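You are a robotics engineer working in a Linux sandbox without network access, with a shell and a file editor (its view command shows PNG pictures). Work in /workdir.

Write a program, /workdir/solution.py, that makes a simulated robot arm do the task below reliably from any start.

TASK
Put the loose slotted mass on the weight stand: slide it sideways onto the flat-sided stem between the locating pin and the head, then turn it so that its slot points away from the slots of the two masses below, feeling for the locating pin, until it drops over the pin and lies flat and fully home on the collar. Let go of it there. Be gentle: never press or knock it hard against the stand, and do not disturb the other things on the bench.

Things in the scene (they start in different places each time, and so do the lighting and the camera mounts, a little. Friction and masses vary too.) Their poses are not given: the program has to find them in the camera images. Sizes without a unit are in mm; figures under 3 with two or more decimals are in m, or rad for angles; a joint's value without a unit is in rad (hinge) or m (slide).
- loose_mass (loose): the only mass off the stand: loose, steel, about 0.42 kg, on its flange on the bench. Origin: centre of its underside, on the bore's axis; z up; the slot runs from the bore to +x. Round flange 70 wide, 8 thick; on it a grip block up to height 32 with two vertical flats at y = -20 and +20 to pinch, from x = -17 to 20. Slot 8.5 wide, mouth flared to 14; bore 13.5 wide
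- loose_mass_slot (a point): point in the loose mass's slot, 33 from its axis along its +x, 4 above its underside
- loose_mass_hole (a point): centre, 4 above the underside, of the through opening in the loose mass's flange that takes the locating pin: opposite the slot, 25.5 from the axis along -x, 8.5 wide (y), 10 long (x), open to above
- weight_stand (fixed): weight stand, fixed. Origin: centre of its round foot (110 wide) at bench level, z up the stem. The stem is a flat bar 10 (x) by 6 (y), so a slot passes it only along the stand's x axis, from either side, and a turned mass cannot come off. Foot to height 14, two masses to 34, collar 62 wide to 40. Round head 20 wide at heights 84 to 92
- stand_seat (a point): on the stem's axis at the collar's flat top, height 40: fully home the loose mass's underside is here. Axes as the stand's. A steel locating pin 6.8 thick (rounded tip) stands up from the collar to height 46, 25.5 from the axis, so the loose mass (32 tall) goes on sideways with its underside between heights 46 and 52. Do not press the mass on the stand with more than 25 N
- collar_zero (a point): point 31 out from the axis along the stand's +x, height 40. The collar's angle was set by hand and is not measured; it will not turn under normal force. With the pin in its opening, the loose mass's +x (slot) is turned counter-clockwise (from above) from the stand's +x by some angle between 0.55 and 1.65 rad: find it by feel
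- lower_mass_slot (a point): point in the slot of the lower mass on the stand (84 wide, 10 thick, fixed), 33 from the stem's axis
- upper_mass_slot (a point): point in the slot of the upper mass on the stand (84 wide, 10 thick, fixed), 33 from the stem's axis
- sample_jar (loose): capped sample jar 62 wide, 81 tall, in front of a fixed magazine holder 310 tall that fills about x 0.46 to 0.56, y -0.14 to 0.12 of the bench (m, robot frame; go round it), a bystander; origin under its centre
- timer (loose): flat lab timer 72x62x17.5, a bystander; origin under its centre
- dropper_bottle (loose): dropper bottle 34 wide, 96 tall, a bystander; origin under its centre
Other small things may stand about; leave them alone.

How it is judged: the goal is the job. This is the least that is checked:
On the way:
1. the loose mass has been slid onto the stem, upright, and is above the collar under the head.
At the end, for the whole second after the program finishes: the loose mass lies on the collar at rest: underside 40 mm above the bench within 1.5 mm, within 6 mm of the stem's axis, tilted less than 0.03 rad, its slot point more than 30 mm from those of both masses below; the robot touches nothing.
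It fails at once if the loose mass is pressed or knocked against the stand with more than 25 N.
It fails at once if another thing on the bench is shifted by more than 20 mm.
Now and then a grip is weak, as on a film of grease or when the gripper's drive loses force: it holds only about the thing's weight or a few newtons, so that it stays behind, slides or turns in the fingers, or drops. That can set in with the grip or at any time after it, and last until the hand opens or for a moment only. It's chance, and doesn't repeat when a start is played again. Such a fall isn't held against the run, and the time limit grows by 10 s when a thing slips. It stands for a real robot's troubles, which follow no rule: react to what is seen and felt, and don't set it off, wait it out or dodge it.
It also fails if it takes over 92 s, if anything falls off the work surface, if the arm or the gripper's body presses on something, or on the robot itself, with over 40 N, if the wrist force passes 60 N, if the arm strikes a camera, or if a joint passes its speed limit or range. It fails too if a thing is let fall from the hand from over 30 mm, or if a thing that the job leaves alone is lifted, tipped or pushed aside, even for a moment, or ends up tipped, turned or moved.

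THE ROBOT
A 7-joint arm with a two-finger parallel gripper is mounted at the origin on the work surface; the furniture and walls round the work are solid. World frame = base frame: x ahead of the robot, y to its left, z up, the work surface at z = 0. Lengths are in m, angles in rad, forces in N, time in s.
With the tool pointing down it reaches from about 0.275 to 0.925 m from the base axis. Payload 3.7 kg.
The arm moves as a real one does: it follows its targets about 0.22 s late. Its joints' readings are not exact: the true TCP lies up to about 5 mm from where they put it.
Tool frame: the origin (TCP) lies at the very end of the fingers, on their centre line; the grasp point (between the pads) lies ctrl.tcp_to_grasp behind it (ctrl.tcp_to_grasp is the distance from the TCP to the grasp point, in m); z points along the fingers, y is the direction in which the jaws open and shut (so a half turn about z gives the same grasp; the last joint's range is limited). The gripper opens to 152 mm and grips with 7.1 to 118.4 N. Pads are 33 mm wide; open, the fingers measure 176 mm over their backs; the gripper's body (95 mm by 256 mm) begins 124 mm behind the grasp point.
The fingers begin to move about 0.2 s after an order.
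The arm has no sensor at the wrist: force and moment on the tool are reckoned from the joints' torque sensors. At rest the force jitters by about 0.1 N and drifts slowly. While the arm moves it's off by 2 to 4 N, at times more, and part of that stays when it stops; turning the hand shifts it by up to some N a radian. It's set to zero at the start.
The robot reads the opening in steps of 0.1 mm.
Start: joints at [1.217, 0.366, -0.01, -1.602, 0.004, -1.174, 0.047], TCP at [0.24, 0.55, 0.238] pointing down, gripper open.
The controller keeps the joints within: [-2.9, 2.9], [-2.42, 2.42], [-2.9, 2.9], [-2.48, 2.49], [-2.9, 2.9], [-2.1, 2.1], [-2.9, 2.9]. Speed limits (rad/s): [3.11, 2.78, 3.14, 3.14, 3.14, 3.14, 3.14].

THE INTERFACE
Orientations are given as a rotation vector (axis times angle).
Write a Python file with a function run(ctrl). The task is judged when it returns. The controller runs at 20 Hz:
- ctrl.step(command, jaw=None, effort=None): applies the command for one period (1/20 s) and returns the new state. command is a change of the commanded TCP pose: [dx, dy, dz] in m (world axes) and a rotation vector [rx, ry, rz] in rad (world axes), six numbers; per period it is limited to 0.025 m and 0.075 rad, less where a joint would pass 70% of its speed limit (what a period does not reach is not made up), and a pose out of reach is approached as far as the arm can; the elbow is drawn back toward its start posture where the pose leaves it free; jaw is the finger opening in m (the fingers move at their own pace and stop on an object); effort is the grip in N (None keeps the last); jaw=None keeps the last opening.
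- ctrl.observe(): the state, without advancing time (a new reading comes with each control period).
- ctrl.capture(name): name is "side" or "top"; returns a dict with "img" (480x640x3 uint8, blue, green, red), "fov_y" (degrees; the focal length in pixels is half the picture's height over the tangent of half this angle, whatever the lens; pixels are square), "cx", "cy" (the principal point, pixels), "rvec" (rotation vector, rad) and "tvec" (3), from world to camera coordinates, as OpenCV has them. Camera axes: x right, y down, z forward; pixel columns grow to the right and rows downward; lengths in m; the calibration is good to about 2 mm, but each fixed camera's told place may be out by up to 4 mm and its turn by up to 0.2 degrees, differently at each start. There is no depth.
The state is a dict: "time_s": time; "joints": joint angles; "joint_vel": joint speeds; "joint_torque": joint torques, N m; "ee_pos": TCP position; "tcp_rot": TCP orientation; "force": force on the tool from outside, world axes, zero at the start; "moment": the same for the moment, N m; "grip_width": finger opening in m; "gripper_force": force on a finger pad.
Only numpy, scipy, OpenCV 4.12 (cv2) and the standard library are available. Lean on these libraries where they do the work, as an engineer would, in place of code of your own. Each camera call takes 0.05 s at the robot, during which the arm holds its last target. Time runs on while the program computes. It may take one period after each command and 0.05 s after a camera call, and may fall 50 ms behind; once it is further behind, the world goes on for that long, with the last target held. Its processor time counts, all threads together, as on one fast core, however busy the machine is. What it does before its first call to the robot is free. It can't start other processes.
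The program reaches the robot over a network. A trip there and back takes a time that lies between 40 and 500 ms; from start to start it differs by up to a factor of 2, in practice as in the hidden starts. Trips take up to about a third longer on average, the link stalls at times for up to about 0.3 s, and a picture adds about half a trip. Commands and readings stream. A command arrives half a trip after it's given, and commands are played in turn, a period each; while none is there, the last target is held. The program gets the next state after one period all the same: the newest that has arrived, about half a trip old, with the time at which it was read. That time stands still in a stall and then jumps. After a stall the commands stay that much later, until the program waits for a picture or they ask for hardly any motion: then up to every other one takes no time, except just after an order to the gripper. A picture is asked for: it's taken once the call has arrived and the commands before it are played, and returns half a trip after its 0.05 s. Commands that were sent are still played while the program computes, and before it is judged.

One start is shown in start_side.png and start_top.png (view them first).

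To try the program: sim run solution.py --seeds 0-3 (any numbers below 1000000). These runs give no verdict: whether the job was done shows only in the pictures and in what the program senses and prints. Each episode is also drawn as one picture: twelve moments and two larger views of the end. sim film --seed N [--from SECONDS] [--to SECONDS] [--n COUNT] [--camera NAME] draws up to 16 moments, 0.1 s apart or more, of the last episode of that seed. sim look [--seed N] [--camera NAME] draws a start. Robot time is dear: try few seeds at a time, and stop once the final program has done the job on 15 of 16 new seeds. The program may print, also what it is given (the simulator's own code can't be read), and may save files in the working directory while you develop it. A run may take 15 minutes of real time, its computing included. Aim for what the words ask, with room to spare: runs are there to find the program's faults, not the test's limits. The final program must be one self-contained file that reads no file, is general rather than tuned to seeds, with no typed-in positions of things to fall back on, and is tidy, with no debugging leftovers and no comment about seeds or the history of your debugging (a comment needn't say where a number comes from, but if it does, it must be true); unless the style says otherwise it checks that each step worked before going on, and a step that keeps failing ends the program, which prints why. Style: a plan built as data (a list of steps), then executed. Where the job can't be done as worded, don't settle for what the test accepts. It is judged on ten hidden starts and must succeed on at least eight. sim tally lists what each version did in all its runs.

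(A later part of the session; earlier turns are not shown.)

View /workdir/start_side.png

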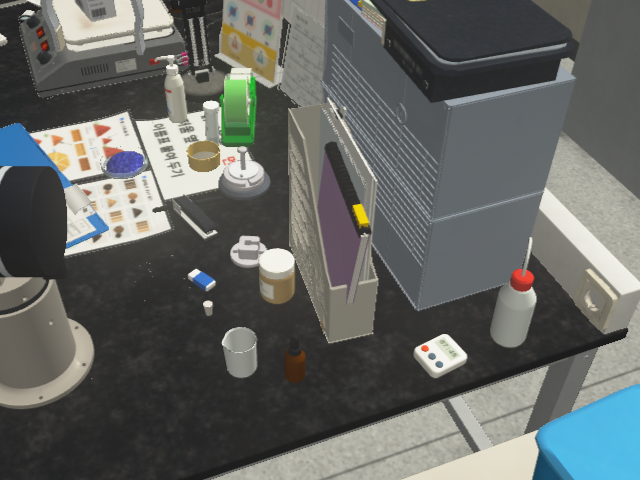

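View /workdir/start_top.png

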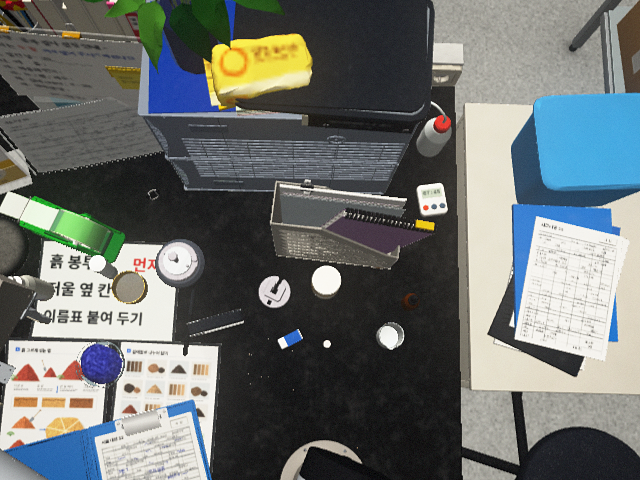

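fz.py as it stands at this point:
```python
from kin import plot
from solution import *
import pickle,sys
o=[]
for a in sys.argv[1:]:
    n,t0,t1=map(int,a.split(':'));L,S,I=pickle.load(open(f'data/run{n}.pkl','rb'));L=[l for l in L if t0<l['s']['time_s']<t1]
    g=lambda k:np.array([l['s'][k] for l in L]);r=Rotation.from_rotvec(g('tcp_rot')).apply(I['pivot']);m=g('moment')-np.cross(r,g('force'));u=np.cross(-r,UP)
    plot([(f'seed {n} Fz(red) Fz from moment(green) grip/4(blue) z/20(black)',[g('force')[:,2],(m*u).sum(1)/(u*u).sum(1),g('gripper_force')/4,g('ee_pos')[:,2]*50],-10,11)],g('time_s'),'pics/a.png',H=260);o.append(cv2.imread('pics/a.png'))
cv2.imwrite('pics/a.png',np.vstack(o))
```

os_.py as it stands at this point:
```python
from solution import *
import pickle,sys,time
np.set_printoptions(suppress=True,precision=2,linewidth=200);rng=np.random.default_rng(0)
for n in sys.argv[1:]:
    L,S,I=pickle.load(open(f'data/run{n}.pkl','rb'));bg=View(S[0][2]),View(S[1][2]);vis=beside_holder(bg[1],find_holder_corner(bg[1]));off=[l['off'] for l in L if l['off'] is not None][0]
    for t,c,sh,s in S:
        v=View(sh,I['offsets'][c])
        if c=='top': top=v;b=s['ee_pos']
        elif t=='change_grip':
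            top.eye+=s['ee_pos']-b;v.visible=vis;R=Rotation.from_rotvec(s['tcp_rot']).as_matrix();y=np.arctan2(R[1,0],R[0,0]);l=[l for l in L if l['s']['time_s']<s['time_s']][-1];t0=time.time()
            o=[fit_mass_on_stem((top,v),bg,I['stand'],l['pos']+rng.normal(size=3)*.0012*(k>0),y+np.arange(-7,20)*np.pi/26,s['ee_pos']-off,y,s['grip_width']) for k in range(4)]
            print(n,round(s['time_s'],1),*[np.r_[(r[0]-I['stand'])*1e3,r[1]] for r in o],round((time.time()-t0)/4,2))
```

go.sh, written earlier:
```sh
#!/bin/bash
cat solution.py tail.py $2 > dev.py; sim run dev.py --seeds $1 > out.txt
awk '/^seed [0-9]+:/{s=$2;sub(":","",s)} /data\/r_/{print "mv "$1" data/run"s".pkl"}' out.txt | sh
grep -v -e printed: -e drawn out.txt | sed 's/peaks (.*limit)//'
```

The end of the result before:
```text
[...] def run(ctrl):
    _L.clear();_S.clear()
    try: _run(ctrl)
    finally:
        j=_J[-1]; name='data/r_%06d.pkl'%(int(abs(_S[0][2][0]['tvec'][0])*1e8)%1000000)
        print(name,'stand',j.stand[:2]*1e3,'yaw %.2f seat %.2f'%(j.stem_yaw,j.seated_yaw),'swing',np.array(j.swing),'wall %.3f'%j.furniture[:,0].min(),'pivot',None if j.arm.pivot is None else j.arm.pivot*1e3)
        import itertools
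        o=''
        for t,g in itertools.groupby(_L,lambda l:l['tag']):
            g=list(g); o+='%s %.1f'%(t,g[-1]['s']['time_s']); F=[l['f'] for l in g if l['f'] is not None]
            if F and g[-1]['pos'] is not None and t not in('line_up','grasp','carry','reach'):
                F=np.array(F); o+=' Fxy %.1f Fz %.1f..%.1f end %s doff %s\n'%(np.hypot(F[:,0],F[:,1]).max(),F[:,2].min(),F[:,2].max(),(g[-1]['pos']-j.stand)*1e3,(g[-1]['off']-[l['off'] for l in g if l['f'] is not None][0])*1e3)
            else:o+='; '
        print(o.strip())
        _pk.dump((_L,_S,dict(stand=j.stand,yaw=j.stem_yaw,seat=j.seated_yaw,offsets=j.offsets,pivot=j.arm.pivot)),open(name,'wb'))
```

```bash
cd /workdir && cat > inj1.py <<'E'

_sv=Job.survey
def survey(self):
    _sv(self); self.seated_yaw+=0.12
_i=[i for i,p in enumerate(PLAN) if p[0] is _sv][0]; PLAN[_i]=(survey,PLAN[_i][1]); Job.survey=survey
E
cat > inj2.py <<'E'

_so=Job.slide_on; _n=[0]
def slide_on(self):
    if not getattr(self,'_done',0):
        self._done=1
        held, along = self.held, heading(self.stem_yaw)
        across = FREE - np.outer(along, along)
        held.probe(self.on_axis(AT_MOUTH, SLIDE_Z), 9*MM, across); held.probe(self.on_axis(20*MM, SLIDE_Z), 5*MM, across)
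        raise StepFailed('injected jam')
    _so(self)
_i=[i for i,p in enumerate(PLAN) if p[0] is _so][0]; PLAN[_i]=(slide_on,PLAN[_i][1]); Job.slide_on=slide_on
E
./go.sh 2 inj1.py; ./go.sh 3 inj2.py
```

```text
seed 2: ran (70.5 s, 2.93 s of it while the program computed)
  : {'wrist_N': 22.31, 'joint_speed': 0.25}
      held: mass-tcp [ -1.33  10.51 -15.54] ahead -6.9 pitch -0.005 misfit 0.11
    seat failed at 43.6 s: the mass does not drop over the pin
    seat failed at 45.8 s: the mass has slipped
      on stem [ 1.47  1.04 52.22] guess [ 0.44  0.04 52.05] yaw 0.93 reckoned 0.94 misfit 0.18 width 39.9 hand 0.94
    seat failed at 55.2 s: the mass does not drop over the pin
    seat failed at 60.0 s: the mass does not drop over the pin
      on stem [-0.95 -2.01 41.03] guess [ 0.  0. 41.] yaw 0.83 reckoned 0.84 misfit 0.11 width 56.0 hand 0.85
    The mass is seated on the collar.
    data/r_235512.pkl stand [481.73 278.81] yaw -0.25 seat 0.84 swing [-2.1  2.1] wall 0.632 pivot [ 15.61  46.06 -12.58]
    reach 5.2; square_up 12.1; grasp 19.3; carry 22.1; line_up 25.7; slide_on 35.9 Fxy 0.4 Fz -0.0..0.1 end [-0.47  0.12 49.5 ] doff [0. 0. 0.]
    turn 41.1 Fxy 2.6 Fz -0.1..0.1 end [ 0.6  -0.36 49.47] doff [0. 0. 0.]
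    seat 43.6 Fxy 5.2 Fz -0.0..6.4 end [ 0.74  0.05 44.24] doff [-0.05  0.59  0.  ]
    change_grip 50.6 Fxy 2.7 Fz -6.8..7.8 end [ 0.44  0.04 52.05] doff [0. 0. 0.]
    turn 52.3 Fxy 6.6 Fz -4.8..4.5 end [-1.1  -0.32 48.03] doff [0. 0. 0.]
    seat 55.2 Fxy 2.4 Fz -0.0..7.7 end [ 2.15  1.52 43.61] doff [0. 0. 0.]
    feel_further 56.0 Fxy 5.9 Fz 8.0..9.8 end [-0.36 -1.29 42.74] doff [1.48 2.07 0.  ]
    turn 57.4 Fxy 8.4 Fz -3.7..9.5 end [ 1.26  2.76 51.62] doff [-0.17 -0.29  0.  ]
    seat 60.0 Fxy 10.8 Fz 0.0..9.6 end [-0.37  2.47 43.85] doff [-0.18 -0.42  0.  ]
    feel_further 60.8 Fxy 3.3 Fz 0.1..14.8 end [ 0.08  1.87 44.65] doff [0.4 0.7 0. ]
    turn 62.5 Fxy 6.1 Fz -2.9..0.8 end [ 0.45  1.25 50.2 ] doff [ 0.05 -0.09  0.  ]
    seat 65.4 Fxy 3.5 Fz -0.0..6.4 end [ 0.3  -0.23 42.94] doff [-0.21 -0.11  0.  ]
    release 68.3 Fxy 2.9 Fz 0.1..6.9 end [  0.52   9.58 141.96] doff [0. 0. 0.]
1 run
seed 3: ran (72.37 s, 3.03 s of it while the program computed)
  : {'wrist_N': 22.72, 'joint_speed': 0.39}
    grasp failed at 18.9 s: the mass stayed behind
      held: mass-tcp [ -2.69  -1.47 -15.64] ahead -6.5 pitch 0.009 misfit 0.12
    slide_on failed at 40.8 s: injected jam
      held: mass-tcp [ -1.01  -0.74 -15.97] ahead -5.0 pitch -0.038 misfit 0.12
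      on stem [ 0.21 -0.2  39.59] guess [ 0.  0. 41.] yaw 1.17 reckoned 1.17 misfit 0.11 width 56.0 hand 1.17
    The mass is seated on the collar.
    data/r_584086.pkl stand [460.03 264.87] yaw 0.23 seat 1.17 swing [-2.1  2.1] wall 0.628 pivot [36.76 12.96 74.15]
    reach 6.2; square_up 12.5; grasp 18.9; set_down 20.1; grasp 26.4; carry 31.1; line_up 34.6; ? 40.8 Fxy 0.2 Fz -0.0..0.0 end [-20.25  -5.15  49.54] doff [0. 0. 0.]
    back_off 45.5 Fxy 8.2 Fz -0.5..0.2 end [-79.24   6.04  79.74] doff [0.62 0.75 0.  ]
    line_up 48.7; slide_on 58.5 Fxy 0.4 Fz -0.0..0.1 end [-0.84 -0.2  49.5 ] doff [0. 0. 0.]
    turn 62.7 Fxy 2.5 Fz -0.0..0.5 end [ 0.36 -0.1  49.57] doff [0. 0. 0.]
    seat 67.3 Fxy 5.2 Fz -0.5..3.4 end [ 0.09  0.15 40.6 ] doff [ 0.41 -0.14  0.  ]
    release 70.3 Fxy 1.0 Fz 0.1..4.3 end [  0.66   8.32 144.38] doff [0. 0. 0.]
1 run
```

```bash
cd /workdir && python3 fz.py 2:40:68; python3 os_.py 2 3; sim film --seed 2 --from 62 --to 71 --n 8
```

View /workdir/pics/a.png

```text
2 51.0 [ 1.52  1.16 52.11  0.93] [ 1.48  1.05 52.23  0.94] [ 1.47  1.01 52.23  0.93] [ 1.46  0.97 52.3   0.94] 0.4
picture: /workdir/pics/part_1_2.png
```

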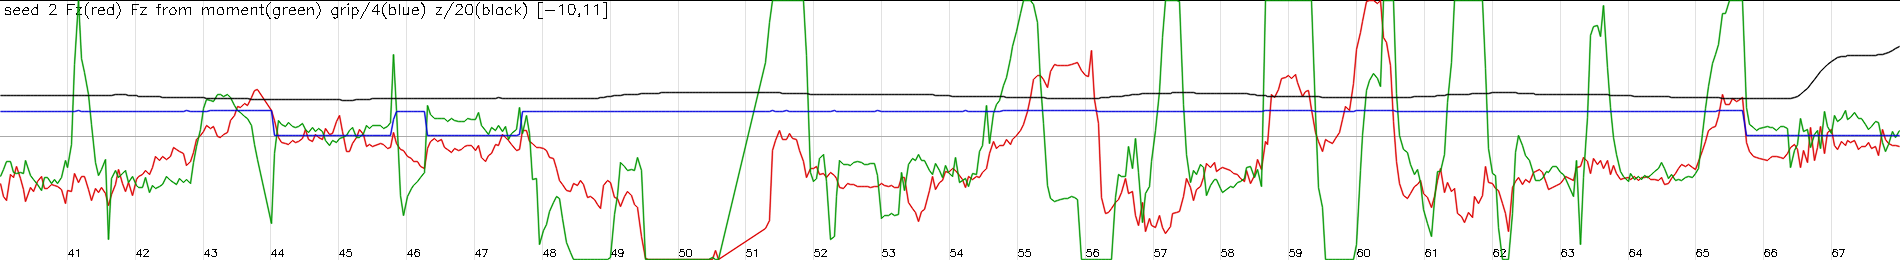

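View /workdir/pics/part_1_2.png

```bash
cd /workdir && python3 - <<'E'
import pickle,numpy as np
np.set_printoptions(suppress=True,precision=1,linewidth=200)
L,S,J=pickle.load(open('data/run2.pkl','rb'))
for l in L:
    t=l['s']['time_s']
    if 42<t<46.5 or 62.5<t<66.4: print('%.2f'%t,l['tag'],l['k'],'w %.1f'%(l['s']['grip_width']*1e3),'%.1f'%l['s']['gripper_force'],(l['goal']-J['stand'])*1e3,(l['pos']-J['stand'])*1e3,l['f'],l['s']['force'])
E
```

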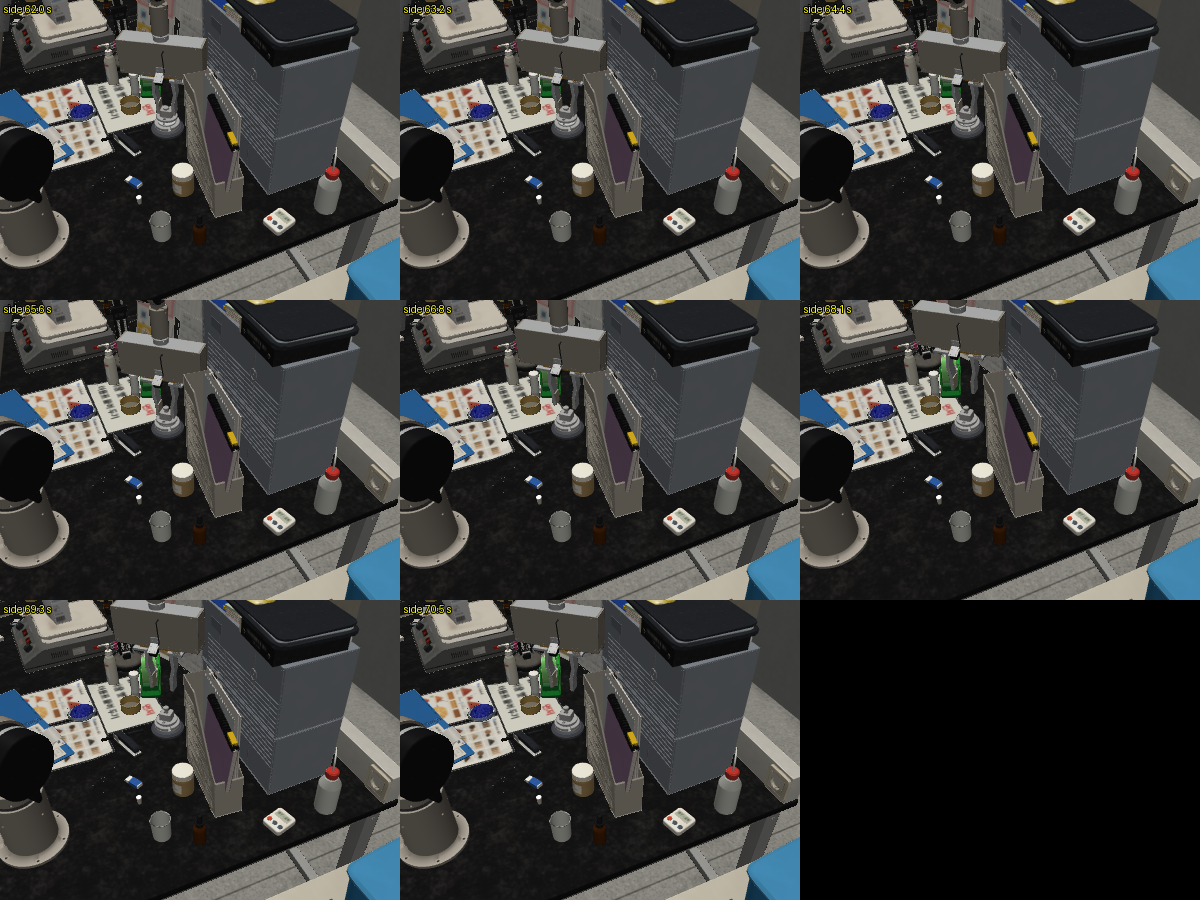

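```text
42.02 seat {} w 39.9 8.0 [ 0.   0.  47.1] [-0.6  0.2 48.8] [-0.3 -0.1  0.1] [-1.3 -0.2 -3.5]
42.05 seat {} w 39.9 8.0 [ 0.  0. 47.] [-0.6  0.1 48.5] [-0.3 -0.2  0. ] [-0.8  0.2 -3.3]
42.11 seat {} w 39.9 8.0 [ 0.   0.  46.9] [-0.7  0.1 48.1] [-0.3 -0.2  0. ] [-1.  -0.2 -3.1]
42.16 seat {} w 39.9 8.0 [ 0.   0.  46.8] [-0.6  0.  47.9] [-0.4 -0.3  0. ] [-1.1 -1.3 -2.8]
42.21 seat {} w 39.9 8.0 [ 0.   0.  46.6] [-0.2  0.2 47.7] [-0.3 -0.2  0. ] [-0.9 -1.1 -3.1]
42.26 seat {} w 39.9 8.0 [ 0.   0.  46.5] [-0.1  0.3 47.6] [-0.2 -0.1  0. ] [-0.7 -1.4 -2.6]
42.30 seat {} w 39.9 8.0 [ 0.   0.  46.4] [-0.   0.3 47.5] [-0.3 -0.2  0. ] [-0.7 -1.3 -1.7]
42.36 seat {} w 39.9 8.0 [ 0.   0.  46.2] [ 0.   0.3 47.3] [-0.3 -0.3  0. ] [-0.6 -1.4 -2. ]
42.41 seat {} w 39.9 8.0 [ 0.   0.  46.1] [ 0.   0.3 47.1] [-0.3 -0.3  0. ] [ 0.1 -1.4 -1.7]
42.46 seat {} w 39.9 8.0 [ 0.  0. 46.] [ 0.1  0.3 47. ] [-0.4 -0.3  0.1] [ 0.9 -1.7 -1.9]
42.52 seat {} w 39.9 8.0 [ 0.   0.  45.9] [ 0.1  0.3 46.8] [-0.4 -0.3  0.1] [ 0.6 -1.7 -1.7]
42.56 seat {} w 39.9 8.0 [ 0.   0.  45.8] [ 0.1  0.3 46.7] [-0.4 -0.3  0.1] [ 0.6 -1.5 -0.9]
42.61 seat {} w 39.9 8.0 [ 0.   0.  45.6] [ 0.2  0.2 46.6] [ 0.2 -0.6  3.1] [ 0.7 -1.7 -1.1]
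42.66 seat {} w 39.9 8.0 [ 0.   0.  45.5] [ 0.2  0.2 46.4] [ 0.1 -0.5  3. ] [ 0.9 -2.1 -1.3]
42.71 seat {} w 39.9 8.0 [ 0.   0.  45.4] [ 0.2  0.2 46.3] [-0.4 -0.3  0.1] [ 0.2 -2.  -1.4]
42.75 seat {} w 39.9 8.0 [ 0.   0.  45.2] [ 0.2  0.2 46.2] [-0.4 -0.2  0.1] [ 0.1 -1.8 -2.4]
42.82 seat {} w 39.9 8.0 [ 0.   0.  45.1] [ 0.2  0.2 46. ] [-0.3 -0.2  0. ] [-0.6 -1.8 -2.1]
42.86 seat {} w 39.9 8.0 [ 0.  0. 45.] [ 0.2  0.2 45.9] [-0.4 -0.1  0.1] [-0.5 -2.3 -1.4]
42.91 seat {} w 39.9 8.0 [ 0.   0.  44.9] [ 0.2  0.2 45.8] [-0.2 -0.2  3.1] [-1.2 -2.1 -0.3]
42.96 seat {} w 39.9 8.0 [ 0.   0.  44.8] [ 0.3  0.2 45.7] [-0.4 -0.3  3.7] [-1.6 -2.3 -0. ]
43.01 seat {} w 39.9 8.0 [ 0.   0.  44.6] [ 0.3  0.2 45.6] [-0.6 -0.2  4. ] [-1.7 -2.   0.4]
43.06 seat {} w 39.9 8.0 [ 0.   0.  44.5] [ 0.3  0.2 45.5] [-0.7 -0.1  4.5] [-1.4 -2.2  0.8]
43.11 seat {} w 39.9 8.0 [ 0.   0.  44.4] [ 0.4  0.3 45.4] [-0.7  0.   4.6] [-1.8 -1.5  0.6]
43.16 seat {} w 39.9 8.0 [ 0.   0.  44.2] [ 0.4  0.3 45.3] [-0.6  0.2  4.5] [-1.8 -1.5  0.7]
43.21 seat {} w 39.9 8.0 [ 0.   0.  44.1] [ 0.5  0.4 45.1] [-0.6  0.5  4.2] [-1.4 -1.5 -0.1]
43.26 seat {} w 39.9 8.0 [ 0.  0. 44.] [ 0.5  0.5 45. ] [-0.6  0.8  3.8] [-0.9 -1.4 -0.2]
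43.31 seat {} w 39.9 8.0 [ 0.   0.  43.9] [ 0.5  0.5 44.9] [-0.5  1.1  4. ] [-1.  -1.8  0.1]
43.36 seat {} w 39.9 8.0 [ 0.   0.  43.8] [ 0.6  0.5 44.7] [-0.4  1.3  4.2] [-0.3 -1.3  0.3]
43.41 seat {} w 39.9 8.0 [ 0.   0.  43.6] [ 0.7  0.4 44.6] [-0.2  1.4  4.9] [ 0.7 -0.1  1.2]
43.46 seat {} w 39.9 8.0 [ 0.   0.  43.5] [ 0.7  0.3 44.5] [0.  1.5 5.6] [0.8 0.6 1.6]
43.51 seat {} w 39.9 8.0 [ 0.   0.  43.4] [ 0.7  0.2 44.4] [0.2 1.6 6.1] [1.  0.4 2.4]
43.56 seat {} w 39.9 8.0 [ 0.   0.  43.3] [ 0.7  0.  44.2] [0.4 1.8 6.4] [1.2 1.1 2.3]
43.62 change_grip {'jaw': 0.066} w 39.9 8.0 [ 0.   0.  43.3] [ 0.8  0.1 44.1] [0.6 2.1 6.5] [1.3 1.3 2.6]
43.66 change_grip {} w 39.9 8.0 [ 0.   0.  43.3] [ 0.8  0.1 44. ] [0.7 2.3 6.6] [1.4 1.7 2.5]
43.71 change_grip {} w 39.9 8.0 [ 0.   0.  43.3] [ 0.8  0.1 43.9] [0.9 2.5 6.8] [1.4 1.9 3.1]
43.76 change_grip {} w 39.9 8.0 [ 0.   0.  43.3] [ 0.8  0.  43.7] [1.2 2.4 7.4] [2.2 1.4 3.6]
43.80 change_grip {} w 39.9 8.0 [ 0.   0.  43.3] [ 0.7 -0.  43.6] [1.4 2.1 7.8] [2.3 1.3 3.8]
43.80 change_grip {} w 39.9 8.0 [ 0.   0.  43.3] [ 0.7 -0.  43.6] [1.4 2.1 7.8] [2.3 1.3 3.8]
43.80 change_grip {} w 39.9 8.0 [ 0.   0.  43.3] [ 0.7 -0.  43.6] [1.4 2.1 7.8] [2.3 1.3 3.8]
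43.80 change_grip {} w 39.9 8.0 [ 0.   0.  43.3] [ 0.7 -0.  43.6] [1.4 2.1 7.8] [2.3 1.3 3.8]
44.01 change_grip {} w 39.9 8.0 [ 0.   0.  43.3] [ 0.7  0.  43.1] [1.8 2.  7. ] [2.9 0.3 2. ]
44.05 change_grip {} w 40.2 0.0 [ 0.   0.  43.3] [ 0.6  0.  43. ] [1.3 1.2 5.8] [ 2.1 -0.5  1.2]
44.11 change_grip {} w 47.6 0.0 [ 0.  0. 43.] [ 3.6  4.2 41.3] [0.1 0.3 4.8] [ 1.3 -1.  -0.1]
44.15 change_grip {} w 55.6 0.0 [ 0.  0. 43.] [ 3.4  4.2 41.2] [-0.4  0.2  3.9] [ 0.7 -1.7 -0.5]
44.21 change_grip {} w 62.9 0.0 [ 0.  0. 43.] [ 3.3  4.1 41.1] [-0.4  0.2  3.7] [ 1.1 -1.9 -0.6]
44.27 change_grip {} w 65.2 0.0 [ 0.  0. 43.] [ 3.1  4.  41. ] [-0.4  0.1  3.6] [ 1.  -1.4 -0.7]
44.32 change_grip {} w 65.7 0.0 [ 0.  0. 43.] [ 3.  4. 41.] [-0.5  0.   3.7] [ 0.1 -1.9 -0.4]
44.37 change_grip {} w 65.9 0.0 [ 0.  0. 43.] [ 2.8  4.  40.9] [-0.4 -0.   3.7] [ 0.3 -1.4 -0.6]
44.41 change_grip {} w 65.9 0.0 [ 0.  0. 43.] [ 2.7  4.  40.9] [-0.5 -0.1  3.6] [-0.2 -1.6 -0.5]
44.47 change_grip {} w 66.0 0.0 [ 0.  0. 43.] [ 3.1  4.2 41.1] [-0.5 -0.1  3.7] [-0.6 -1.9 -0.2]
44.52 change_grip {} w 66.0 0.0 [ 0.  0. 43.] [ 3.5  4.5 41.3] [-0.3 -0.   4.2] [-0.1 -3.   0.5]
44.55 change_grip {} w 66.0 0.0 [ 0.  0. 43.] [ 3.6  4.6 41.4] [-0.3 -0.   4.2] [-0.4 -1.9 -0.3]
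44.61 change_grip {} w 66.0 0.0 [ 0.  0. 43.] [ 3.6  4.5 41.4] [-0.4 -0.   3.7] [-0.5 -1.7 -0.5]
44.66 change_grip {} w 66.0 0.0 [ 0.  0. 43.] [ 3.5  4.4 41.4] [-0.4 -0.2  3.8] [-0.3 -0.6  0.1]
44.71 change_grip {} w 66.0 0.0 [ 0.  0. 43.] [ 3.6  4.2 41.5] [-0.4 -0.2  4. ] [ 0.  -0.9 -0.1]
44.76 change_grip {} w 66.0 0.0 [ 0.  0. 43.] [ 3.6  3.9 41.5] [-0.4 -0.1  3.8] [-0.6 -1.3 -0.3]
44.81 change_grip {} w 66.0 0.0 [ 0.  0. 43.] [ 3.7  3.6 41.6] [-0.3 -0.2  4. ] [-1.  -0.5  0.5]
44.86 change_grip {} w 66.0 0.0 [ 0.  0. 43.] [ 3.7  3.2 41.6] [-0.2 -0.3  4.1] [-1.4  0.   0.1]
44.91 change_grip {} w 66.0 0.0 [ 0.  0. 43.] [ 3.8  2.9 41.6] [-0.2 -0.2  3.9] [-1.4 -1.2  0.2]
44.97 change_grip {} w 66.0 0.0 [ 0.  0. 43.] [ 3.4  2.4 41.4] [-0.2 -0.3  4.5] [-1.1 -1.   1.1]
45.01 change_grip {} w 66.0 0.0 [ 0.  0. 43.] [ 2.5  1.7 41.1] [-0.1 -0.5  5.3] [-0.3 -1.6  1.7]
45.05 change_grip {} w 66.0 0.0 [ 0.  0. 43.] [ 1.6  1.  40.7] [-0.2 -0.5  4.9] [-1.1 -0.2  0.3]
45.11 change_grip {} w 66.0 0.0 [ 0.  0. 43.] [ 0.6  0.4 40.2] [-0.4 -0.3  3.4] [-0.4 -0.2 -1.3]
45.16 change_grip {} w 66.0 0.0 [ 0.  0. 43.] [ 0.1  0.  40.3] [-1.   0.   0.2] [ 0.3 -0.2 -1.3]
45.21 change_grip {'jaw': 0.033, 'effort': 8.0} w 66.0 0.0 [ 0.  0. 43.] [-0.1 -0.1 40.7] [-0.5 -0.1  3.2] [-0.  -0.7 -0.6]
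45.26 change_grip {} w 66.0 0.0 [ 0.  0. 43.] [ 0.1  0.  41.2] [-0.4 -0.1  3.6] [-0.8 -1.2 -0.1]
45.31 change_grip {} w 66.0 0.0 [ 0.  0. 43.] [ 0.4  0.2 41.7] [-0.2 -0.1  4.1] [-0.6 -1.6  0.5]
45.36 change_grip {} w 66.0 0.0 [ 0.  0. 43.] [ 0.4  0.3 42.1] [-0.3 -0.2  4.2] [-0.5 -0.4  0.1]
45.41 change_grip {} w 66.0 0.0 [ 0.  0. 43.] [ 0.4  0.3 42.3] [-0.5 -0.1  3.6] [-0.  -0.4 -0.9]
45.46 change_grip {} w 66.0 0.0 [ 0.  0. 43.] [ 0.4  0.2 42.4] [-0.5 -0.1  3.2] [-0.2 -0.8 -0.8]
45.49 change_grip {} w 66.0 0.0 [ 0.  0. 43.] [ 0.4  0.2 42.5] [-0.5 -0.   3.2] [-0.3 -1.  -0.9]
45.49 change_grip {} w 66.0 0.0 [ 0.  0. 43.] [ 0.4  0.2 42.5] [-0.5 -0.   3.2] [-0.3 -1.  -0.9]
45.61 change_grip {} w 66.0 0.0 [ 0.  0. 43.] [ 0.3  0.2 42.6] [-0.5 -0.   3.3] [ 0.4 -1.3 -0.6]
45.66 change_grip {} w 65.2 0.0 [ 0.  0. 43.] [ 0.2  0.1 42.6] [-0.5 -0.1  3.5] [ 0.4 -1.7 -0.7]
45.72 change_grip {} w 56.8 0.0 [ 0.  0. 43.] [ 0.2  0.1 42.6] [-0.5 -0.1  3.3] [ 0.4 -1.8 -1. ]
45.76 change_grip {} w 48.6 0.0 [ 0.  0. 43.] [ 0.1  0.1 42.6] [-0.6 -0.   3.2] [ 0.7 -1.7 -1. ]
45.81 change_grip {} w 39.9 5.4 [ 0.   0.  43.3] [ 0.2  0.  42.7] [-0.8  0.6  3.9] [0.8 0.6 0.3]
45.86 change_grip {'jaw': 0.066} w 39.9 8.0 [ 0.   0.  43.3] [ 0.1  0.  42.7] [-0.6  1.4  4.1] [ 0.5  0.4 -0.6]
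45.91 change_grip {} w 39.9 8.0 [ 0.   0.  43.3] [ 0.1  0.  42.7] [0.2 1.1 3.2] [ 1.3 -0.3 -1.1]
45.96 change_grip {} w 39.9 8.0 [ 0.   0.  43.3] [-0.   0.1 42.7] [0.8 0.6 2.9] [ 1.8  0.2 -1.2]
46.02 change_grip {} w 39.9 8.0 [ 0.   0.  43.3] [-0.1  0.  42.7] [ 0.4  1.  -0. ] [ 1.8 -0.1 -1.7]
46.07 change_grip {} w 39.9 8.0 [ 0.   0.  43.3] [-0.1 -0.  42.7] [0.2 1.1 0. ] [ 2.  -0.9 -1.9]
46.11 change_grip {} w 39.9 8.0 [ 0.   0.  43.3] [-0.2 -0.  42.7] [0.1 1.1 0. ] [ 2.  -0.4 -2.1]
46.16 change_grip {} w 39.9 8.0 [ 0.   0.  43.3] [-0.2 -0.1 42.8] [0.1 1.  0. ] [ 1.7 -0.4 -2.1]
46.21 change_grip {} w 39.9 8.0 [ 0.   0.  43.3] [-0.3 -0.1 42.8] [-0.   0.9  0.1] [ 1.8 -0.4 -2.5]
46.26 change_grip {} w 39.9 8.0 [ 0.   0.  43.3] [-0.3 -0.1 42.8] [-0.1  0.9  0.1] [ 1.8 -0.7 -2.6]
46.31 change_grip {} w 40.8 0.0 [ 0.   0.  43.3] [-0.4 -0.2 42.8] [-0.7  0.5  0.2] [ 0.8 -1.6 -1.1]
46.36 change_grip {} w 47.6 0.0 [ 0.  0. 43.] [-0.3 -0.3 42.8] [-0.7 -0.1  3.5] [ 0.9 -0.8 -0.5]
46.41 change_grip {} w 57.2 0.0 [ 0.  0. 43.] [-0.3 -0.4 42.9] [-0.6 -0.2  3.8] [ 0.6 -0.3 -0.3]
46.46 change_grip {} w 62.9 0.0 [ 0.  0. 43.] [-0.4 -0.4 42.9] [-0.6 -0.2  3.9] [ 1.3 -0.5 -0.4]
62.54 seat {} w 39.9 8.0 [ 0.   0.  49.4] [ 0.5  1.1 49.9] [-0.7 -0.3  0.1] [ 0.1 -1.1 -3.8]
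62.60 seat {} w 39.9 8.0 [ 0.   0.  49.2] [ 0.5  1.  49.6] [-0.6 -0.2  0.1] [-0.4 -2.  -3. ]
62.63 seat {} w 39.9 8.0 [ 0.   0.  49.1] [ 0.6  0.9 49.5] [-0.4 -0.1  0.1] [-1.5 -3.1 -2.9]
62.69 seat {} w 39.9 8.0 [ 0.  0. 49.] [ 0.6  0.9 49.4] [-0.3 -0.   0. ] [-1.4 -3.4 -2.7]
62.74 seat {} w 39.9 8.0 [ 0.   0.  48.9] [ 0.6  0.9 49.4] [-0.3 -0.   0.1] [-0.9 -3.2 -3. ]
62.79 seat {} w 39.9 8.0 [ 0.   0.  48.8] [ 0.6  0.9 49.4] [-0.3  0.   0.1] [-1.2 -3.3 -3.9]
62.83 seat {} w 39.9 8.0 [ 0.   0.  48.6] [ 0.5  0.9 49.3] [-0.3  0.1  0.1] [-1.2 -3.  -4.3]
62.89 seat {} w 39.9 8.0 [ 0.   0.  48.5] [ 0.5  0.9 49.3] [-0.4  0.1  0.1] [-0.3 -2.5 -4.2]
62.94 seat {} w 39.9 8.0 [ 0.   0.  48.4] [ 0.5  0.8 49.3] [-0.5  0.1  0.1] [-0.2 -2.3 -4. ]
63.00 seat {} w 39.9 8.0 [ 0.   0.  48.2] [ 0.5  0.8 49.3] [-0.4  0.   0.1] [-0.4 -1.8 -3.8]
63.04 seat {} w 39.9 8.0 [ 0.   0.  48.1] [ 0.5  0.8 49.2] [-0.4 -0.   0.1] [-0.3 -1.9 -3.5]
63.08 seat {} w 39.9 8.0 [ 0.  0. 48.] [ 0.5  0.8 49.2] [-0.4 -0.1  0.1] [-0.5 -1.4 -3.3]
63.08 seat {} w 39.9 8.0 [ 0.   0.  47.9] [ 0.5  0.8 49.2] [-0.4 -0.1  0.1] [-0.5 -1.4 -3.3]
63.19 seat {} w 39.9 8.0 [ 0.   0.  47.9] [ 0.4  0.9 49.1] [-0.3 -0.3  0. ] [ 0.1 -1.9 -3.6]
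63.24 seat {} w 39.9 8.0 [ 0.   0.  47.8] [ 0.2  1.5 49. ] [-0.6 -0.6  0.1] [-0.6 -1.5 -2.5]
63.29 seat {} w 39.9 8.0 [ 0.   0.  47.6] [ 0.   1.8 48.9] [-0.7 -1.8 -0. ] [-0.1 -3.  -2.5]
63.34 seat {} w 39.9 8.0 [ 0.   0.  47.5] [ 0.1  1.8 48.8] [-1.  -2.7 -0. ] [ 0.3 -3.5 -1.7]
63.40 seat {} w 39.9 8.0 [ 0.   0.  47.4] [ 0.1  1.8 48.7] [-1.8 -2.4  0.1] [-0.2 -4.4 -2.1]
63.44 seat {} w 39.9 8.0 [ 0.   0.  47.2] [ 0.2  1.7 48.6] [-2.6 -1.7  0.3] [-1.2 -3.3 -3. ]
63.49 seat {} w 39.9 8.0 [ 0.   0.  47.1] [ 0.4  1.6 48.5] [-3.1 -1.3  0.4] [-1.5 -3.8 -1.9]
63.55 seat {} w 39.9 8.0 [ 0.  0. 47.] [ 0.6  1.4 48.5] [-3.2 -1.4  0.4] [-1.  -4.3 -2.3]
63.59 seat {} w 39.9 8.0 [ 0.   0.  46.9] [ 0.8  1.2 48.4] [-3.1 -1.3  0.4] [-1.4 -4.5 -2. ]
63.64 seat {} w 39.9 8.0 [ 0.   0.  46.8] [ 1.   1.1 48.4] [-3.3 -1.3  0.5] [-2.1 -4.7 -2.7]
63.69 seat {} w 39.9 8.0 [ 0.   0.  46.6] [ 1.2  0.9 48.1] [-3.  -1.3  0.4] [-1.7 -4.5 -2. ]
63.74 seat {} w 39.9 8.0 [ 0.   0.  46.5] [ 1.3  0.6 47.8] [-2.1 -1.   0.3] [-0.8 -3.5 -3.1]
63.79 seat {} w 39.9 8.0 [ 0.   0.  46.4] [ 1.4  0.5 47.5] [-1.5 -0.7  0.2] [ 0.3 -2.7 -2.4]
63.83 seat {} w 39.9 8.0 [ 0.   0.  46.2] [ 1.4  0.4 47.3] [-1.  -0.5  0.1] [ 0.6 -2.5 -3. ]
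63.89 seat {} w 39.9 8.0 [ 0.   0.  46.1] [ 1.3  0.3 47.1] [-0.7 -0.3  0.1] [ 0.1 -1.4 -3.5]
63.93 seat {} w 39.9 8.0 [ 0.  0. 46.] [ 1.1  0.2 46.9] [-0.4 -0.1  0.1] [ 0.1 -1.3 -3.5]
64.00 seat {} w 39.9 8.0 [ 0.   0.  45.9] [ 0.8  0.  46.6] [-0.3 -0.1  0.1] [-1.1 -1.3 -3.4]
64.04 seat {} w 39.9 8.0 [ 0.   0.  45.8] [ 0.6 -0.1 46.4] [-0.3 -0.1  0.1] [-0.7 -1.7 -3.6]
64.09 seat {} w 39.9 8.0 [ 0.   0.  45.6] [ 0.4 -0.2 46.2] [-0.4 -0.1  0.1] [-1.2 -1.7 -3.3]
64.15 seat {} w 39.9 8.0 [ 0.   0.  45.5] [ 0.2 -0.3 46.1] [-0.3 -0.1  0.1] [-0.9 -1.5 -3.6]
64.20 seat {} w 39.9 8.0 [ 0.   0.  45.4] [ 0.2 -0.3 46. ] [-0.3 -0.1  0.1] [-0.8 -1.5 -3.4]
64.24 seat {} w 39.9 8.0 [ 0.   0.  45.2] [ 0.2 -0.3 45.9] [-0.4 -0.1  0.1] [-0.8 -1.7 -3.4]
64.29 seat {} w 39.9 8.0 [ 0.   0.  45.1] [ 0.2 -0.3 45.9] [-0.4 -0.1  0.1] [-0.6 -1.6 -3.3]
64.33 seat {} w 39.9 8.0 [ 0.  0. 45.] [ 0.3 -0.2 45.8] [-0.4 -0.1  0.1] [-0.3 -1.2 -3.6]
64.39 seat {} w 39.9 8.0 [ 0.   0.  44.9] [ 0.3 -0.2 45.8] [-0.4 -0.1  0.1] [-0.3 -1.7 -3.6]
64.44 seat {} w 39.9 8.0 [ 0.   0.  44.8] [ 0.4 -0.2 45.7] [-0.4 -0.   0.1] [-0.  -1.8 -3.7]
64.49 seat {} w 39.9 8.0 [ 0.   0.  44.6] [ 0.4 -0.1 45.7] [-0.5 -0.   0.1] [ 0.2 -2.1 -3.4]
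64.54 seat {} w 39.9 8.0 [ 0.   0.  44.5] [ 0.4 -0.1 45.3] [-0.5  0.1  0.1] [-0.4 -2.4 -4. ]
64.59 seat {} w 39.9 8.0 [ 0.   0.  44.4] [ 0.3 -0.2 44.9] [-0.4  0.   0.1] [-0.6 -1.1 -3.9]
64.64 seat {} w 39.9 8.0 [ 0.   0.  44.2] [ 0.2 -0.3 44.6] [-0.4 -0.1  0.1] [ 0.3 -0.7 -3.5]
64.69 seat {} w 39.9 8.0 [ 0.   0.  44.1] [ 0.2 -0.3 44.3] [-0.4 -0.2  0.1] [-0.6 -1.4 -3.1]
64.74 seat {} w 39.9 8.0 [ 0.  0. 44.] [ 0.2 -0.3 44.2] [-0.4 -0.2  0. ] [-0.2 -1.7 -2.7]
64.79 seat {} w 39.9 8.0 [ 0.   0.  43.9] [ 0.2 -0.2 44.1] [-0.4 -0.2  0. ] [-0.4 -2.1 -2.3]
64.85 seat {} w 39.9 8.0 [ 0.   0.  43.8] [ 0.3 -0.2 44. ] [-0.4 -0.1  0.1] [-0.4 -1.8 -2.5]
64.89 seat {} w 39.9 8.0 [ 0.   0.  43.6] [ 0.3 -0.2 44. ] [-0.4 -0.2  0.1] [ 0.2 -1.8 -2.3]
64.94 seat {} w 39.9 8.0 [ 0.   0.  43.5] [ 0.3 -0.1 43.8] [-0.4 -0.1  0.1] [-0.1 -2.2 -2.5]
64.99 seat {} w 39.9 8.0 [ 0.   0.  43.4] [ 0.3 -0.1 43.7] [-0.4 -0.1  0.1] [ 0.  -2.2 -2.8]
65.04 seat {} w 39.9 8.0 [ 0.   0.  43.3] [ 0.3 -0.1 43.6] [-0.5 -0.2  0.1] [ 0.2 -2.2 -2.1]
65.10 seat {} w 39.9 8.0 [ 0.   0.  43.1] [ 0.3 -0.1 43.5] [-0.8 -0.2  0.1] [ 0.2 -1.8 -1.2]
65.14 seat {} w 39.9 8.0 [ 0.  0. 43.] [ 0.3 -0.1 43.5] [-0.7 -0.4  3.4] [ 0.  -2.  -0.5]
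65.19 seat {} w 39.9 8.0 [ 0.   0.  42.9] [ 0.3 -0.2 43.4] [-1.  -0.5  4.1] [-0.6 -1.5  0.4]
65.24 seat {} w 39.9 8.0 [ 0.   0.  42.8] [ 0.3 -0.2 43.3] [-1.3 -0.7  4.7] [-0.6 -1.3  0.7]
65.28 seat {} w 39.9 8.0 [ 0.   0.  42.6] [ 0.3 -0.2 43.2] [-1.6 -0.8  4.8] [-1.5 -1.6  0.8]
65.33 seat {} w 39.9 8.0 [ 0.   0.  42.5] [ 0.3 -0.2 43.1] [-1.8 -1.   5.1] [-2.3 -1.2  1.6]
65.39 seat {} w 39.9 8.0 [ 0.   0.  42.4] [ 0.3 -0.2 42.9] [-2.  -1.3  6.4] [-2.8 -2.2  3.4]
65.43 release {'jaw': 0.056} w 39.9 8.0 [ 0.   0.  42.4] [ 0.3 -0.2 42.8] [-2.2 -1.4  6.8] [-3.2 -2.1  2.5]
65.49 release {'jaw': 0.056} w 39.9 8.0 [ 0.   0.  42.4] [ 0.3 -0.2 42.7] [-2.4 -1.3  6.4] [-3.4 -2.7  2.5]
65.54 release {} w 39.9 8.0 [ 0.   0.  42.4] [ 0.3 -0.2 42.5] [-2.5 -1.3  6.7] [-3.6 -3.3  3. ]
65.59 release {} w 39.9 8.0 [ 0.   0.  42.4] [ 0.2 -0.2 42.4] [-2.5 -1.3  6.8] [-3.3 -3.3  2.7]
65.63 release {} w 39.9 8.0 [ 0.   0.  42.4] [ 0.2 -0.2 42.4] [-2.4 -1.3  6.8] [-3.3 -3.   2.9]
65.69 release {} w 39.9 8.0 [ 0.   0.  42.4] [ 0.2 -0.2 42.4] [-2.6 -1.3  6.9] [-3.5 -3.2  3.1]
65.74 release {} w 43.7 0.0 [ 0.   0.  42.4] [ 0.3 -0.1 42.4] [-1.7 -0.7  5.3] [-1.2 -1.9 -0.5]
65.79 release {} w 51.0 0.0 [ 0.   0.  42.4] [ 0.3 -0.1 42.3] [-0.7  0.1  3.1] [-1.5 -1.5 -1.3]
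65.84 release {} w 54.2 0.0 [ 0.   0.  42.4] [ 0.3 -0.  42.3] [-0.9  0.4  0.2] [-1.7 -1.5 -1.7]
65.89 release {} w 55.4 0.0 [ 0.   0.  42.4] [ 0.3 -0.  42.3] [-0.9  0.4  0.2] [-1.8 -1.5 -1.8]
65.94 release {} w 55.7 0.0 [ 0.   0.  42.4] [ 0.3 -0.  42.3] [-0.9  0.4  0.2] [-1.5 -1.2 -1.8]
66.00 release {} w 56.0 0.0 [ 0.   0.  42.4] [ 0.4 -0.  42.3] [-0.9  0.4  0.2] [-1.1 -1.3 -2. ]
66.05 release {} w 56.0 0.0 [ 0.   0.  42.4] [ 0.4 -0.  42.3] [-0.9  0.4  0.2] [-1.  -1.1 -2. ]
66.09 release {} w 56.0 0.0 [ 0.   0.  42.4] [ 0.4 -0.  42.3] [-0.9  0.4  0.2] [-0.8 -1.1 -1.8]
66.13 release {} w 56.0 0.0 [ 0.   0.  42.4] [ 0.4 -0.  42.3] [-0.9  0.3  0.2] [-1.1 -1.1 -1.7]
66.18 release {} w 56.0 0.0 [ 0.   0.  42.4] [ 0.4 -0.  42.3] [-0.9  0.3  0.2] [-0.9 -1.1 -1.7]
66.24 release {} w 56.0 0.0 [ 0.   0.  42.4] [ 0.5 -0.  42.3] [-0.9  0.3  0.2] [-1.  -1.  -1.8]
66.29 release {} w 56.0 0.0 [ 0.   0.  42.4] [ 0.5 -0.  42.3] [-1.   0.4  0.2] [-0.9 -0.9 -1.8]
66.35 release {} w 56.0 0.0 [ 0.   0.  42.4] [ 0.5 -0.1 42.3] [-0.9  0.3  0.2] [-0.9 -1.  -1.4]
66.39 release {} w 56.0 0.0 [ 0.   0.  42.4] [ 0.3 -0.2 42.4] [-0.6  0.3  0.1] [-0.4 -0.8 -0.9]
```

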